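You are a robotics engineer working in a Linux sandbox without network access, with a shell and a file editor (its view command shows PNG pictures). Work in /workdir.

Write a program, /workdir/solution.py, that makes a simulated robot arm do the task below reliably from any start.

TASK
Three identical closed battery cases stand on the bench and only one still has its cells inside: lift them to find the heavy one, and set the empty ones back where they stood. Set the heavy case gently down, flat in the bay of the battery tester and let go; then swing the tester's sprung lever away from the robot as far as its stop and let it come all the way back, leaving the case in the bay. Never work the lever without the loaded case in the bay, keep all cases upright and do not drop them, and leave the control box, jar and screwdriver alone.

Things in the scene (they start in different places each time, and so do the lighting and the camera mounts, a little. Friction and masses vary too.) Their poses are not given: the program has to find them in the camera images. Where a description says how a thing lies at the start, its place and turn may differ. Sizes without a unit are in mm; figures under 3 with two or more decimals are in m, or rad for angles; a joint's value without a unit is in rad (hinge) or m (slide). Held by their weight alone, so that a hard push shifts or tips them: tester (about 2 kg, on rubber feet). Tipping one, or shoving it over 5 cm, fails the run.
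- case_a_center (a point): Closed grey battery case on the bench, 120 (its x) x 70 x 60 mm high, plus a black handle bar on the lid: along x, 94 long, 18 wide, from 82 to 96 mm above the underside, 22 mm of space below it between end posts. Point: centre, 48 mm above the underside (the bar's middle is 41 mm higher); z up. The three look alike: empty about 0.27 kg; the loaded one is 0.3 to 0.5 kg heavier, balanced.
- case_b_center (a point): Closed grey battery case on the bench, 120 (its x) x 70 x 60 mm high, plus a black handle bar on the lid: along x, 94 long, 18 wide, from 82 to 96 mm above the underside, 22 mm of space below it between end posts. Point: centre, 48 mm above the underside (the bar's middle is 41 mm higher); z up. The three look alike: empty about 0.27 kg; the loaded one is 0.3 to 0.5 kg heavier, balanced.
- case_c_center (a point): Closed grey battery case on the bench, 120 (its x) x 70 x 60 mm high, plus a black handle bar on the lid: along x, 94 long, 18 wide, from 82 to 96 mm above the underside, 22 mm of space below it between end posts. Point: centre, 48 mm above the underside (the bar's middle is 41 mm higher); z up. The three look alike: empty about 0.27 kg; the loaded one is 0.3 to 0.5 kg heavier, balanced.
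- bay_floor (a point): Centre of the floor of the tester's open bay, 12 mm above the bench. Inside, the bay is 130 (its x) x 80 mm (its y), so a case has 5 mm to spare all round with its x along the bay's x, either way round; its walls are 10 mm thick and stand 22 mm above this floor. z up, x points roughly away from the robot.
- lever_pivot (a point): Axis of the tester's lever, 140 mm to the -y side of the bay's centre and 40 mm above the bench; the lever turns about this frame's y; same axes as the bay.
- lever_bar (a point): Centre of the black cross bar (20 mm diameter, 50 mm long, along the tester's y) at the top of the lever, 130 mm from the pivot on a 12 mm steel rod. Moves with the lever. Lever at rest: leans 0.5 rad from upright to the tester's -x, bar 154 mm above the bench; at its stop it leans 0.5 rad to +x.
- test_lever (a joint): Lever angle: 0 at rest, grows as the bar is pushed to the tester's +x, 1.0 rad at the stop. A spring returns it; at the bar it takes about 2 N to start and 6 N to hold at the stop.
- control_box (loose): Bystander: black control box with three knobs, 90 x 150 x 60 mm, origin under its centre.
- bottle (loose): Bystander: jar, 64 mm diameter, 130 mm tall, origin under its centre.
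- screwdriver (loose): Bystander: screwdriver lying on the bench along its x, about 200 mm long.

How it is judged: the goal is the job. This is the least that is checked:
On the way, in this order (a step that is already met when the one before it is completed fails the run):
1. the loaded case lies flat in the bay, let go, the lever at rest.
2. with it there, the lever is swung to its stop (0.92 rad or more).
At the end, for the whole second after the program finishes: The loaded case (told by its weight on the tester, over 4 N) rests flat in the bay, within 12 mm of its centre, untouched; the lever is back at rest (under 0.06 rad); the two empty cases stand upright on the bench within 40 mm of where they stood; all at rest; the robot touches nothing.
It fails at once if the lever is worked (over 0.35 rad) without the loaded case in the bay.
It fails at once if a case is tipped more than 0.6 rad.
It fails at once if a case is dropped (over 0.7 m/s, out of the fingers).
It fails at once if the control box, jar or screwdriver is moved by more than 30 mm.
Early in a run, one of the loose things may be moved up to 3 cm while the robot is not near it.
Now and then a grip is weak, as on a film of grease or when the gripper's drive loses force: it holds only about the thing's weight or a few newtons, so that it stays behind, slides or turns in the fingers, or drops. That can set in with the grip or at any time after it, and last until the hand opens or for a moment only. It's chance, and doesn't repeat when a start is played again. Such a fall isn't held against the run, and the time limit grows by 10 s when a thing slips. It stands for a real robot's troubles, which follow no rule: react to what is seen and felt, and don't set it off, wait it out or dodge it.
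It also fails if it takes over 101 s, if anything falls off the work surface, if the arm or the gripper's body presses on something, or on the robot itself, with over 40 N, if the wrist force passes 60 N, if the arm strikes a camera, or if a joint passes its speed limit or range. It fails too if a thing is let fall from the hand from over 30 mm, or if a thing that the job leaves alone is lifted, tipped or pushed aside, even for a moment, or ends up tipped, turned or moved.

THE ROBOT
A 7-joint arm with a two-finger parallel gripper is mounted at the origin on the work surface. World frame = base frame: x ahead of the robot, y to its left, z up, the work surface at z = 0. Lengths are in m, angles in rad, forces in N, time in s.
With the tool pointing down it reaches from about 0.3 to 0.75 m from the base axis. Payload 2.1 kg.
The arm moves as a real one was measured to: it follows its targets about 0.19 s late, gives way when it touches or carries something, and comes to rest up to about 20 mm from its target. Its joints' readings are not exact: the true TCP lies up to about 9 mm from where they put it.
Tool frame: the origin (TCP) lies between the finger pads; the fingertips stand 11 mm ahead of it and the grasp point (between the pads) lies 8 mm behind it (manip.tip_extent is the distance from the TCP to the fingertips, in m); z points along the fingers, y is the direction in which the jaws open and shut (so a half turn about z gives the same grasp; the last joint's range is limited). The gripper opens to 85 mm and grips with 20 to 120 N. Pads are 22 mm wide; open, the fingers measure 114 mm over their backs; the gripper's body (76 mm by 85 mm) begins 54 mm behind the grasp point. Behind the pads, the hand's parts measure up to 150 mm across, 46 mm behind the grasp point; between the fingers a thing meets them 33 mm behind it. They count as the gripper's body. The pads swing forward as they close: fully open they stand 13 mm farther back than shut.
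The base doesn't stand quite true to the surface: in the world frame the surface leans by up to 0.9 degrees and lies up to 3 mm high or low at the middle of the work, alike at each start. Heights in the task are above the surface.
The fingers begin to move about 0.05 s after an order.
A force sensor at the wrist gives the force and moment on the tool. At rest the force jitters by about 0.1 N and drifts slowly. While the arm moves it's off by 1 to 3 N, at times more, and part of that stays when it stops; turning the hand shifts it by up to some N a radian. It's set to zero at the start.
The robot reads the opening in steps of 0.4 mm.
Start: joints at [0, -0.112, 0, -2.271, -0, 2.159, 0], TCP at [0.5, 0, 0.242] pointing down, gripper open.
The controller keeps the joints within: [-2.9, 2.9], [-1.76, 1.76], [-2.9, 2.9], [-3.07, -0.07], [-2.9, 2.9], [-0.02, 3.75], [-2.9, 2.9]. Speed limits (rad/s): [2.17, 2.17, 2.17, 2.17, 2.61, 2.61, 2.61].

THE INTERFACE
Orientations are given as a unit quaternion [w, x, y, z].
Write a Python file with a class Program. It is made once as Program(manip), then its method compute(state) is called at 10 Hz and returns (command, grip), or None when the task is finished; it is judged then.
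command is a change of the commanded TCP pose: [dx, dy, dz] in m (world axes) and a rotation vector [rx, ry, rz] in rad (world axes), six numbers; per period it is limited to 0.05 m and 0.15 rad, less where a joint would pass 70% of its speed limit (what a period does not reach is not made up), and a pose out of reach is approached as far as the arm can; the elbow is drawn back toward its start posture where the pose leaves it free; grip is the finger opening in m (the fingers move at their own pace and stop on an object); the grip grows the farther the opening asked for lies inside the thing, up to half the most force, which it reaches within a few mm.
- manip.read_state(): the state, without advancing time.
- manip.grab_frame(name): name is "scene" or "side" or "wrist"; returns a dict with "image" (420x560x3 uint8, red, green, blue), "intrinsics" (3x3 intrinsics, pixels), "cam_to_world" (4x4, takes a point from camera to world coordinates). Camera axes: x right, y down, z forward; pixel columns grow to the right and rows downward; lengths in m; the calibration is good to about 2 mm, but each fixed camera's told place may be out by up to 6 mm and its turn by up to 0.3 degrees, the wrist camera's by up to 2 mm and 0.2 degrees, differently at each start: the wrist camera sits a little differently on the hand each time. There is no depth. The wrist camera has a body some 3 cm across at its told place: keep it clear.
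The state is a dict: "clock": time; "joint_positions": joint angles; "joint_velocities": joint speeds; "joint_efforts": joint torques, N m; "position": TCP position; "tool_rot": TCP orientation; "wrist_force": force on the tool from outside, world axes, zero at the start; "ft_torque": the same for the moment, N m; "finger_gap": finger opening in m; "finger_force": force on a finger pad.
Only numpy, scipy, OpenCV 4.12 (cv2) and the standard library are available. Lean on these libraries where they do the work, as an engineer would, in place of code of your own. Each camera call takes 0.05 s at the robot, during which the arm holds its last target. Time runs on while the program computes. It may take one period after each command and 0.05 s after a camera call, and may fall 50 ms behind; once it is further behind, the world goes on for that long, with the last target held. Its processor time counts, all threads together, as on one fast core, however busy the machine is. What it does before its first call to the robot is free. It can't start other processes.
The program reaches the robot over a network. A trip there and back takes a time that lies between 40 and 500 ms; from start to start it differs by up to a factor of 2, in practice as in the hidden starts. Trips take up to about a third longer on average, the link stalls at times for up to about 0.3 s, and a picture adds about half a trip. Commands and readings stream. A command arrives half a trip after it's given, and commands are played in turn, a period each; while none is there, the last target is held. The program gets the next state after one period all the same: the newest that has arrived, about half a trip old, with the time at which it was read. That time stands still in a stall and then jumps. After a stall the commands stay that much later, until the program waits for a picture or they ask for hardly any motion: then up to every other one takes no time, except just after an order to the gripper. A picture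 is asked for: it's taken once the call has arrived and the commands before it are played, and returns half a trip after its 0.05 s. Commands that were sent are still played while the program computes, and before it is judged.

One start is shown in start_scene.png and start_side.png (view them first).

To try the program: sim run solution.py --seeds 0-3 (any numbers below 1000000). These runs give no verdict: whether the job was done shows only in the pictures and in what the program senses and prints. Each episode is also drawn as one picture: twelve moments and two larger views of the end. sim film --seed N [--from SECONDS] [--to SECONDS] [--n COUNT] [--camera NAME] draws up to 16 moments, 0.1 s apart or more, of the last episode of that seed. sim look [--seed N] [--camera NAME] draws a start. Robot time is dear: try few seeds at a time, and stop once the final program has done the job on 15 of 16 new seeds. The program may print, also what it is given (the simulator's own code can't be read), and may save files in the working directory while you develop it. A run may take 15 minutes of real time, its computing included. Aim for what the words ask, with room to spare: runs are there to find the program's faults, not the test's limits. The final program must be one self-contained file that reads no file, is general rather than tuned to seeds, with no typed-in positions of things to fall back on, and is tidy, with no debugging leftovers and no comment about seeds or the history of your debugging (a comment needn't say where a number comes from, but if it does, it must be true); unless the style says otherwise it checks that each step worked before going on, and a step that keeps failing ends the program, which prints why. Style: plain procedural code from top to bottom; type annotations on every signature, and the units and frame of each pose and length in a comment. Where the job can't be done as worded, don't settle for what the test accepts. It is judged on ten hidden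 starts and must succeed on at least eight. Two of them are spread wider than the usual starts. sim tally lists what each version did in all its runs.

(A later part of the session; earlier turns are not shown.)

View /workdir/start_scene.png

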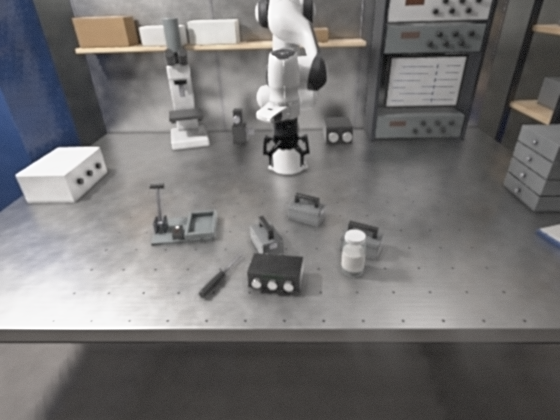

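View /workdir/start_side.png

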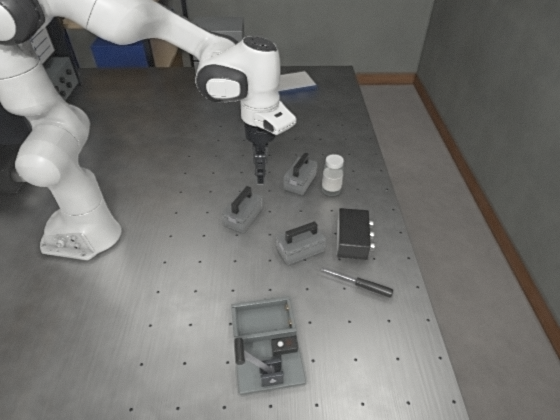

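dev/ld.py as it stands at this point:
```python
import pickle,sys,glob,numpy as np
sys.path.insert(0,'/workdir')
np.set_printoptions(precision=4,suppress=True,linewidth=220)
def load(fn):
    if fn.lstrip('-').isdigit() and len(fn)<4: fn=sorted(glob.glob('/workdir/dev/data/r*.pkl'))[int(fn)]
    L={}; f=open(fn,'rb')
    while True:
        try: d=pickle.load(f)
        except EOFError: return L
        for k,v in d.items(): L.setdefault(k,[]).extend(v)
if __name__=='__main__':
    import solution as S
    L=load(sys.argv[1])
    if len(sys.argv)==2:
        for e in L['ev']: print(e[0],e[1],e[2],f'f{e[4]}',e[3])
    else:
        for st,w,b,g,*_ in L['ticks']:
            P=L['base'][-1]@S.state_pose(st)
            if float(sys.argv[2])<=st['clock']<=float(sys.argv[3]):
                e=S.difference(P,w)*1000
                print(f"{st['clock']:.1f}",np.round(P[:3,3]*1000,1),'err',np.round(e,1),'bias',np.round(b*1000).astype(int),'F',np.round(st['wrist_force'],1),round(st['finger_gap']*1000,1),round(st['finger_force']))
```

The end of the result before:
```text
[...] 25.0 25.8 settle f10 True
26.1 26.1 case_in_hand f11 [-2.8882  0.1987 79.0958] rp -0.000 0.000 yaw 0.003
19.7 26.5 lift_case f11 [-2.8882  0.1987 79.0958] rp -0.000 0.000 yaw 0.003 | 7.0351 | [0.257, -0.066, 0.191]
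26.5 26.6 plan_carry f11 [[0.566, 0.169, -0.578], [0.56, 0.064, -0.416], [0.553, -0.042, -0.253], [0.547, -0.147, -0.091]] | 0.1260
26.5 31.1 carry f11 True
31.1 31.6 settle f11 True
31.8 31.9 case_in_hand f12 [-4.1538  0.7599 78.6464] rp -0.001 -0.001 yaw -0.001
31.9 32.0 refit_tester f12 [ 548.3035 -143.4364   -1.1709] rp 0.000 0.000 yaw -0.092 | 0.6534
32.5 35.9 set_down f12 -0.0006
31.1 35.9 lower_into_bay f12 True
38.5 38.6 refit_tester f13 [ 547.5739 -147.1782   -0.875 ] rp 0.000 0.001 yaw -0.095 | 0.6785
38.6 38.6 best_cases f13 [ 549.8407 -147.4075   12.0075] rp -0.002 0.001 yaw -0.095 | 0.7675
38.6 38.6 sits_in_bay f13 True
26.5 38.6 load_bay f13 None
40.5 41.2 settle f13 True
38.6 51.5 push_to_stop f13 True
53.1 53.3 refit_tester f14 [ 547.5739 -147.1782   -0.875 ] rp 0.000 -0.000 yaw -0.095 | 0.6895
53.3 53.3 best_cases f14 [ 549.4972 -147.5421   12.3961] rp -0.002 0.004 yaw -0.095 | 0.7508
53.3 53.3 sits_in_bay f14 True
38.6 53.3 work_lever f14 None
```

```bash
cd /workdir; python3 dev/ld.py -1 11.5 17.7 | awk 'NR%2';echo; python3 dev/ld.py -1 30 36.5| awk 'NR%2'; echo; python3 dev/ld.py -1 40 51.5 | awk 'NR%3==0'
```

View /workdir/pics/film_6_5.png

```text
11.5 [502.8  19.2 136.3] err [ -1.5   0.9  14.9   1.1   0.3 -11.5] bias [ 0 -2  4 -1 -4 -8] F [ 0.4 -0.3 -0.2] 52.0 0
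11.7 [504.1  19.4 131.4] err [ -0.2   1.1  26.    1.1  -3.  -10.5] bias [ 0 -2  4 -2 -4 -5] F [ 0.5 -0.3  0. ] 52.0 0
11.9 [504.2  19.5 118.6] err [-0.1  1.3 28.3  0.8 -4.6 -8.3] bias [ 0 -2  4 -2 -3 -2] F [0.7 0.1 0.3] 52.0 0
12.1 [503.9  19.4 101.7] err [-0.5  1.1 20.9  0.3 -2.8 -6.2] bias [ 0 -3  4 -2 -2  0] F [0.3 0.3 0.6] 52.0 0
12.3 [503.8  19.   87.4] err [-0.6  0.8  8.   0.  -0.3 -5.3] bias [ 0 -3  3 -2 -1  1] F [0.2 0.1 0.1] 52.0 0
12.5 [503.4  18.8  80. ] err [-0.9  0.6  0.6  0.1  1.8 -5.1] bias [ 1 -3  3 -2 -1  3] F [ 0.5 -0.2 -0.4] 52.0 0
12.7 [503.6  18.6  79.2] err [-0.8  0.3 -0.2  0.1  1.3 -4. ] bias [ 1 -3  3 -2 -1  3] F [0.4 0.1 0.2] 52.0 0
12.9 [503.8  18.3  79.3] err [-0.6  0.  -0.1  0.   0.6 -2.7] bias [ 1 -3  3 -2 -1  3] F [ 0.4 -0.1  0.1] 52.0 0
13.1 [503.8  18.   79.3] err [-0.5 -0.2 -0.1 -0.   0.4 -2.4] bias [ 1 -3  3 -2 -1  3] F [ 0.6 -0.2  0.1] 36.4 0
13.3 [504.3  17.9  79.5] err [-0.  -0.4  0.1 -0.1 -1.4 -2.1] bias [ 1 -3  3 -2 -1  3] F [ 1.3 -0.1 -0.3] 16.8 59
13.5 [504.3  17.9  79.5] err [-0.  -0.4 -1.6 -0.1 -1.5 -2.1] bias [ 1 -3  3 -2 -1  4] F [0.2 0.  1.2] 16.8 59
13.7 [504.3  17.9  79.5] err [ -0.   -0.4 -12.5  -0.1  -1.5  -2.1] bias [ 1 -3  3 -2 -1  4] F [ 0.2 -0.1  1.3] 16.8 59
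13.9 [503.6  17.8  80.1] err [ -0.8  -0.4 -26.7  -0.4   1.2  -1.2] bias [ 1 -3  3 -2  0  5] F [ 0.6 -0.1 -3.1] 16.8 59
14.1 [502.   17.4  88.3] err [ -2.3  -0.8 -29.4  -1.5   6.4  -0.2] bias [ 1 -3  3 -2 -1  5] F [-0.2  0.1 -3. ] 16.8 59
14.3 [502.2  16.9 103.5] err [ -2.1  -1.4 -15.9  -2.7   5.    0.3] bias [ 2 -2  4 -1 -3  5] F [ 0.5 -0.2 -2.8] 16.8 59
14.5 [502.9  16.6 113.6] err [-1.4 -1.6 -5.8 -3.3  1.1  0.4] bias [ 2 -2  7 -1 -4  5] F [ 0.4 -0.2 -1.9] 16.8 59
15.0 [504.1  16.5 117.1] err [-0.2 -1.7 -2.3 -3.7  1.7  0.5] bias [ 3 -2  7  0 -4  5] F [ 0.4  0.1 -2.5] 16.8 59
15.2 [504.1  16.5 117.2] err [-0.2 -1.7 -2.2 -3.7  1.9  0.5] bias [ 3 -2  7  0 -4  5] F [ 0.2  0.  -2.5] 16.8 59
15.4 [504.1  16.5 117.1] err [-0.3 -1.7 -1.  -3.8  1.9  0.8] bias [ 3 -2  7  0 -4  5] F [ 0.2 -0.1 -2.6] 16.8 59
15.6 [504.1  16.5 117.1] err [-0.8 -1.2  7.3 -4.2  1.9  2.3] bias [ 3 -1  7  1 -5  5] F [ 0.3 -0.2 -2.5] 16.8 59
15.8 [503.9  16.5 116.1] err [-1.8 -0.6 17.3 -4.8  3.2  4.3] bias [ 3 -1  7  2 -5  5] F [ 0.5 -0.2 -2.3] 16.8 59
16.0 [504.6  16.9 108. ] err [-1.6  0.1 17.4 -4.3  3.1  5.7] bias [ 3  0  7  3 -6  4] F [ 0.4  0.1 -2.4] 16.8 59
16.2 [505.3  17.3  96.2] err [-1.   0.6  8.9 -2.3  3.7  4.4] bias [ 3  0  7  4 -7  3] F [ 0.8 -0.3 -3.1] 16.8 59
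16.4 [505.5  17.2  88.7] err [-0.8  0.6  5.5 -1.   4.2  2.4] bias [ 3  0  7  5 -8  2] F [ 0.6 -0.2 -2.8] 16.8 59
16.6 [506.3  17.2  85.9] err [ 0.   0.5  6.6 -0.1  1.6  1.2] bias [ 3 -1  7  5 -9  2] F [ 0.4  0.2 -2. ] 16.8 59
16.8 [507.   17.   82.7] err [ 0.7  0.4  7.5  0.3 -0.7  0.4] bias [  3  -1   7   5 -10   1] F [ 0.2 -0.  -2.3] 16.8 59
17.0 [507.8  16.9  79.6] err [ 1.5  0.2  8.3  0.6 -3.2 -0.1] bias [  3  -1   7   5 -10   1] F [ 0.2 -0.  -0.2] 16.8 59
17.2 [508.3  16.9  79.5] err [ 2.   0.2 10.2  0.7 -5.1 -0.2] bias [  3  -1   7   5 -10   1] F [-0.4  0.1  2.1] 16.8 59
17.4 [508.9  16.8  79.5] err [ 2.6  0.1 10.2  0.8 -7.4 -0.4] bias [  3  -1   7   5 -10   1] F [-0.9  0.1  3.9] 16.8 59
17.6 [508.9  16.8  79.5] err [ 2.6  0.1 10.2  0.8 -7.5 -0.4] bias [  3  -1   7   5 -10   1] F [-0.9  0.2  3.7] 16.8 59

30.1 [ 546.4 -120.7  206.1] err [ -3.6  25.    1.    7.5  -2.2 -30.4] bias [  3   2  16   5 -22  12] F [ 0.2  0.  -6.3] 17.2 59
30.3 [ 543.6 -135.8  206.3] err [-6.2 11.3  1.2  6.4 -3.  -5.9] bias [  3   2  16   4 -22  12] F [-0.  -0.3 -6.3] 17.2 59
30.5 [ 544.7 -143.3  205.7] err [-5.1  3.8  3.7  4.3 -3.4  4.7] bias [  4   1  16   3 -22  12] F [ 0.3 -0.4 -6.7] 17.2 59
30.7 [ 545.7 -144.1  204.4] err [-4.1  3.  21.4  3.9 -1.8  6.7] bias [  5   0  16   2 -21  10] F [ 0.1  0.2 -6.3] 17.2 59
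30.9 [ 547.8 -144.6  197.6] err [-2.   2.5 37.4  2.1 -2.1  7.2] bias [  6  -1  16   1 -20   8] F [ 0.   0.1 -5.3] 17.2 59
31.1 [ 550.6 -146.1  177.3] err [ 0.8  1.  28.2 -0.5 -3.6  6.1] bias [  6  -1  16   0 -19   6] F [ 0.1  0.1 -6.4] 17.2 59
31.3 [ 550.8 -147.   154.3] err [ 1.   0.1  5.2 -1.9  2.3  4.7] bias [  6  -1  15   1 -19   5] F [ 0.5 -0.3 -7.8] 17.2 59
31.5 [ 551.1 -147.7  145.7] err [ 1.2 -0.6 -3.4 -2.1  5.4  4. ] bias [  6  -1  15   1 -20   4] F [ 0.4 -0.  -7.4] 17.2 59
32.1 [ 551.9 -148.2  145.7] err [ 1.8 -1.5 -2.   0.   1.6  3. ] bias [  5  -1  15   2 -21   3] F [ 0.1 -0.1 -6.9] 17.2 59
32.3 [ 552.  -148.   145.7] err [ 0.5 -3.6  5.4  0.5  2.   6.3] bias [  5  -1  15   2 -21   2] F [ 0.2 -0.  -6.7] 17.2 59
32.5 [ 552.4 -146.8  144.5] err [-0.1 -3.8  9.1  0.7 -0.9 10.2] bias [  4  -1  15   2 -21   1] F [-0.  -0.3 -6.2] 17.2 59
32.7 [ 552.1 -144.   138.8] err [-0.4 -1.   7.3  0.7 -2.4  8.8] bias [  4   0  15   2 -21  -1] F [ 0.3 -0.1 -7.4] 17.2 59
32.9 [ 552.  -142.1  133.4] err [-0.5  0.9  5.9  1.3 -1.4  6.1] bias [  4   0  15   1 -20  -3] F [ 0.4  0.  -7.1] 17.2 59
33.1 [ 551.9 -142.1  129.8] err [-0.5  0.9  6.3  1.7 -1.5  3.2] bias [  4  -1  15   1 -20  -5] F [ 0.2 -0.1 -6.8] 17.2 59
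33.3 [ 551.9 -142.3  126.2] err [-0.5  0.7  6.7  2.  -1.7  0.9] bias [  4  -1  15   0 -19  -5] F [ 0.3 -0.  -6.6] 17.2 59
33.5 [ 552.  -142.4  122.2] err [-0.4  0.6  6.7  2.2 -1.5 -0.7] bias [  4  -1  15   0 -19  -6] F [-0.  -0.2 -6.6] 17.2 59
33.7 [ 552.2 -142.5  118.1] err [-0.2  0.5  6.6  2.5 -1.4 -1.6] bias [  4  -1  15  -1 -18  -5] F [ 0.4 -0.2 -6.5] 17.2 59
33.9 [ 552.4 -142.5  114.1] err [-0.1  0.5  6.7  2.8 -1.3 -1.7] bias [  5  -1  15  -1 -18  -5] F [ 0.2 -0.4 -6.8] 17.2 59
34.1 [ 552.5 -142.5  110.2] err [ 0.1  0.5  6.7  3.  -1.3 -1.8] bias [  5  -1  15  -2 -18  -4] F [ 0.3  0.2 -6.6] 17.2 59
34.3 [ 552.6 -142.4  106.2] err [ 0.1  0.6  6.7  3.2 -1.3 -1.7] bias [  5  -2  15  -3 -17  -4] F [ 0.1  0.  -6.5] 17.2 59
34.5 [ 552.6 -142.4  102.2] err [ 0.2  0.6  6.7  3.4 -1.3 -1.7] bias [  4  -2  15  -4 -17  -3] F [ 0.1 -0.  -6.7] 17.2 59
34.7 [ 552.6 -142.3   98.3] err [ 0.2  0.7  6.8  3.5 -1.3 -1.7] bias [  4  -2  15  -5 -17  -3] F [ 0.2  0.  -6.6] 17.2 59
34.9 [ 552.6 -142.3   94.3] err [ 0.1  0.7  6.8  3.5 -1.3 -1.7] bias [  4  -2  15  -6 -16  -2] F [ 0.4 -0.2 -6.7] 17.2 59
35.1 [ 552.5 -142.3   90.3] err [ 0.1  0.7  6.9  3.4 -1.3 -1.8] bias [  4  -2  15  -6 -16  -2] F [ 0.3 -0.1 -6.7] 17.2 59
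35.3 [ 553.3 -142.4   89.1] err [ 0.9  0.6  9.7  2.9 -4.1 -1.7] bias [  4  -2  15  -6 -16  -2] F [-0.3  0.1 -3.9] 17.2 59
35.5 [ 553.7 -142.5   89. ] err [ 1.3  0.5 13.5  3.  -6.4 -1.9] bias [  4  -2  15  -6 -16  -2] F [-0.8  0.3 -1.4] 17.2 60
35.7 [ 554.1 -142.5   88.9] err [ 1.7  0.5 13.4  3.1 -8.9 -2.1] bias [  4  -2  15  -6 -16  -2] F [-1.4  0.5  1.3] 17.2 60
35.9 [ 554.3 -142.6   88.9] err [  1.9   0.4  13.4   3.4 -10.1  -2.4] bias [  4  -2  15  -6 -16  -2] F [-1.5  0.5  1.2] 17.2 60
36.1 [ 554.3 -142.6   88.8] err [  1.9   0.4  13.4   3.8 -10.3  -2.6] bias [  4  -2  15  -6 -16  -2] F [-0.5  0.4 -0.5] 18.4 0
36.3 [ 556.2 -143.    88.1] err [  3.8  -0.   12.7   2.3 -17.2  -2.7] bias [  4  -2  15  -6 -16  -2] F [0.1 0.  0.3] 47.7 0

40.2 [ 433.3 -277.7  194.7] err [-0.  -0.9 31.8  2.1 -7.9 -4.1] bias [-3  0 11 -9 -2  7] F [ 0.  -0.1  0.4] 18.0 0
40.5 [ 431.7 -274.9  174.2] err [-1.7  2.  23.  -1.5 -5.6  0.1] bias [ -2   0  11 -10   1   8] F [0.4 0.  0.4] 18.0 0
40.8 [ 431.5 -275.1  159.2] err [-1.8  1.8  8.  -2.2  1.   1.3] bias [-2 -1  7 -9  2  8] F [ 0.1 -0.2  0.1] 18.0 0
41.1 [ 431.7 -275.9  155.9] err [-1.7  1.   4.7 -2.7  1.8  1.2] bias [-1 -2  4 -8  2  7] F [-0.   0.   0.4] 18.0 0
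41.4 [ 431.8 -276.6  153. ] err [-7.9  0.9  1.8 -3.   2.4  1.4] bias [-1 -2  4 -8  1  7] F [0.2 0.1 0.1] 18.0 0
41.7 [ 435.8 -276.7  152. ] err [-15.5   1.9   0.8  -3.9   2.    5.8] bias [-1 -2  4 -8  1  7] F [-0.6 -0.3  0.1] 18.0 0
42.0 [ 448.9 -278.3  151.4] err [-7.1  0.7 -2.3 -7.7 -1.1 12.8] bias [-1 -2  3 -5  1  3] F [ 0.3 -0.3  0.2] 18.0 0
42.3 [ 453.  -279.4  151.8] err [-15.8   0.9  -7.4  -5.    3.8   9.4] bias [-1 -2  4 -2  1 -2] F [-1.7 -0.5 -1.6] 18.0 1
42.6 [ 458.8 -280.   155.3] err [-28.6   2.   -9.2   1.1  13.5   4.1] bias [-1 -2  5 -1  1 -5] F [-3.3  0.3 -0.9] 18.0 1
42.9 [ 475.4 -281.7  163.2] err [-33.8   2.5  -3.9   1.9  14.5   1.2] bias [-1 -2  6 -2  1 -6] F [-3.4  0.3  0. ] 18.0 2
43.2 [ 495.6 -283.6  169.3] err [-35.1   2.6   3.3   2.9  14.7  -0.5] bias [-1 -2  6 -3  1 -6] F [-4.1  0.9  1.3] 18.0 2
43.5 [ 516.8 -285.7  172.1] err [-31.4   2.2   9.8   3.6  12.6  -1. ] bias [-1 -3  5 -4  1 -6] F [-4.1  1.7  3.6] 18.0 2
43.8 [ 535.7 -288.   169.7] err [-23.4   1.   10.9   3.4   9.1  -1.4] bias [-1 -3  2 -6  1 -5] F [-4.1  1.4  4. ] 18.0 2
44.1 [ 547.8 -290.   162.1] err [-13.5  -0.8   4.3   3.7   9.4  -1.8] bias [-1 -3  0 -7  1 -5] F [-3.9  1.   3.7] 18.0 2
44.4 [ 551.8 -290.7  158.2] err [-9.6 -1.5  0.4  4.5 11.1 -1.9] bias [-1 -3  0 -7  1 -5] F [-4.   1.1  3.6] 18.0 2
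44.7 [ 551.9 -290.7  158.2] err [-10.6  -1.4   0.8   4.5  11.   -1.9] bias [-1 -3  0 -7  1 -5] F [-4.   1.2  3.5] 18.0 2
45.0 [ 552.5 -290.7  158.1] err [-13.6  -1.1   2.2   4.4  10.7  -2.1] bias [-1 -3  0 -7  1 -5] F [-4.1  1.   3.3] 18.0 2
45.3 [ 556.2 -291.   157.1] err [-13.4  -1.1   2.9   3.8   8.9  -2.1] bias [-1 -3  0 -7  1 -5] F [-3.9  1.2  3.6] 18.0 2
45.6 [ 560.2 -291.4  155.7] err [-12.9  -1.2   3.3   3.2   7.4  -2. ] bias [-1 -3  0 -7  1 -5] F [-4.1  1.2  3.5] 18.0 2
45.9 [ 563.7 -291.9  153.5] err [-12.8  -1.3   3.    3.2   7.1  -2. ] bias [-1 -3  0 -7  1 -5] F [-3.9  1.3  4.1] 18.0 2
46.2 [ 567.3 -292.2  151.8] err [-12.5  -1.3   3.2   2.8   6.1  -2. ] bias [-1 -3  0 -7  1 -5] F [-4.   1.2  4. ] 18.0 2
46.5 [ 571.  -292.6  150.2] err [-12.2  -1.4   3.6   2.3   5.   -1.9] bias [-1 -3  0 -7  1 -5] F [-4.2  1.2  4. ] 18.0 2
46.8 [ 574.4 -293.   148.5] err [-12.   -1.5   4.1   1.9   4.1  -2.1] bias [-1 -3  0 -7  1 -5] F [-4.3  1.2  4.5] 18.0 3
47.1 [ 577.  -293.3  147.1] err [-12.6  -1.4   4.9   2.5   5.3  -2.2] bias [-1 -3  0 -7  1 -5] F [-6.   1.3  5.9] 18.0 3
47.4 [ 577.2 -293.3  147. ] err [-14.5  -1.3   6.4   4.9  10.1  -2.2] bias [-1 -3  0 -7  1 -5] F [-7.1  1.9  6.8] 18.0 4
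47.7 [ 577.3 -293.3  147. ] err [-14.3  -1.3   6.4   6.8  13.6  -2.1] bias [-1 -3  0 -7  1 -5] F [-8.   2.   7.7] 18.0 4
48.0 [ 577.3 -293.3  147. ] err [-9.5 -1.7  2.9  6.9 13.9 -2.1] bias [-1 -3  0 -7  1 -5] F [-8.   2.   7.6] 18.0 4
48.3 [ 576.8 -293.1  147.3] err [ 3.4 -2.8 -4.9  7.  14.  -2.1] bias [-1 -3  0 -7  1 -5] F [-4.4  0.   4.4] 18.0 2
48.6 [ 569.6 -291.7  150.1] err [ 16.8  -3.4 -10.8   8.6  16.9  -5.5] bias [-1 -3  0 -7  1 -5] F [-4.   0.1  2.6] 18.0 2
48.9 [ 551.1 -290.1  155.8] err [ 23.6  -4.2 -10.5   8.1  15.7 -10.4] bias [-1 -3  0 -7  1 -5] F [-4.1 -0.3  0.8] 18.0 2
49.2 [ 525.8 -287.8  158.9] err [ 24.8  -4.5  -7.7   8.8  18.3 -10.6] bias [-1 -3  0 -7  1 -5] F [-3.5  0.2 -0.4] 18.0 2
49.5 [ 499.5 -285.4  156.8] err [ 22.   -4.3  -5.3   8.4  19.1 -10.4] bias [-1 -3  0 -7  1 -5] F [-2.3 -0.5 -2. ] 18.0 1
49.8 [ 476.6 -282.9  152.2] err [16.2 -3.4 -3.5  6.8 17.1 -9.9] bias [-1 -3  0 -7  1 -5] F [-2.2 -0.4 -1.1] 18.0 1
50.1 [ 459.1 -280.5  147.7] err [ 7.2 -1.8 -3.8  5.1 14.3 -9.5] bias [-1 -3  0 -7  1 -5] F [-2.   0.2 -1.1] 18.0 1
50.4 [ 452.2 -279.6  145.8] err [ 7.2 -1.6 -5.4  0.4  6.4 -9.4] bias [-1 -3  0 -7  1 -5] F [-0.2 -0.1  0.2] 18.0 0
50.7 [ 448.3 -278.6  147.1] err [15.  -1.7 -4.1 -1.5  2.8 -8.5] bias [-1 -3  0 -7  1 -5] F [ 0.1  0.2 -0.1] 18.0 0
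51.0 [ 436.3 -277.7  147.1] err [ 2.9 -0.8 -9.3 -0.8  3.4 -8.8] bias [-1 -3  0 -7  1 -5] F [-0.1 -0.   0.1] 18.0 0
51.3 [ 434.7 -277.1  150.9] err [  1.4  -0.2 -52.1  -1.9   1.   -8.8] bias [-1 -3  0 -7  1 -5] F [-0.  -0.1 -0.7] 18.0 0
```

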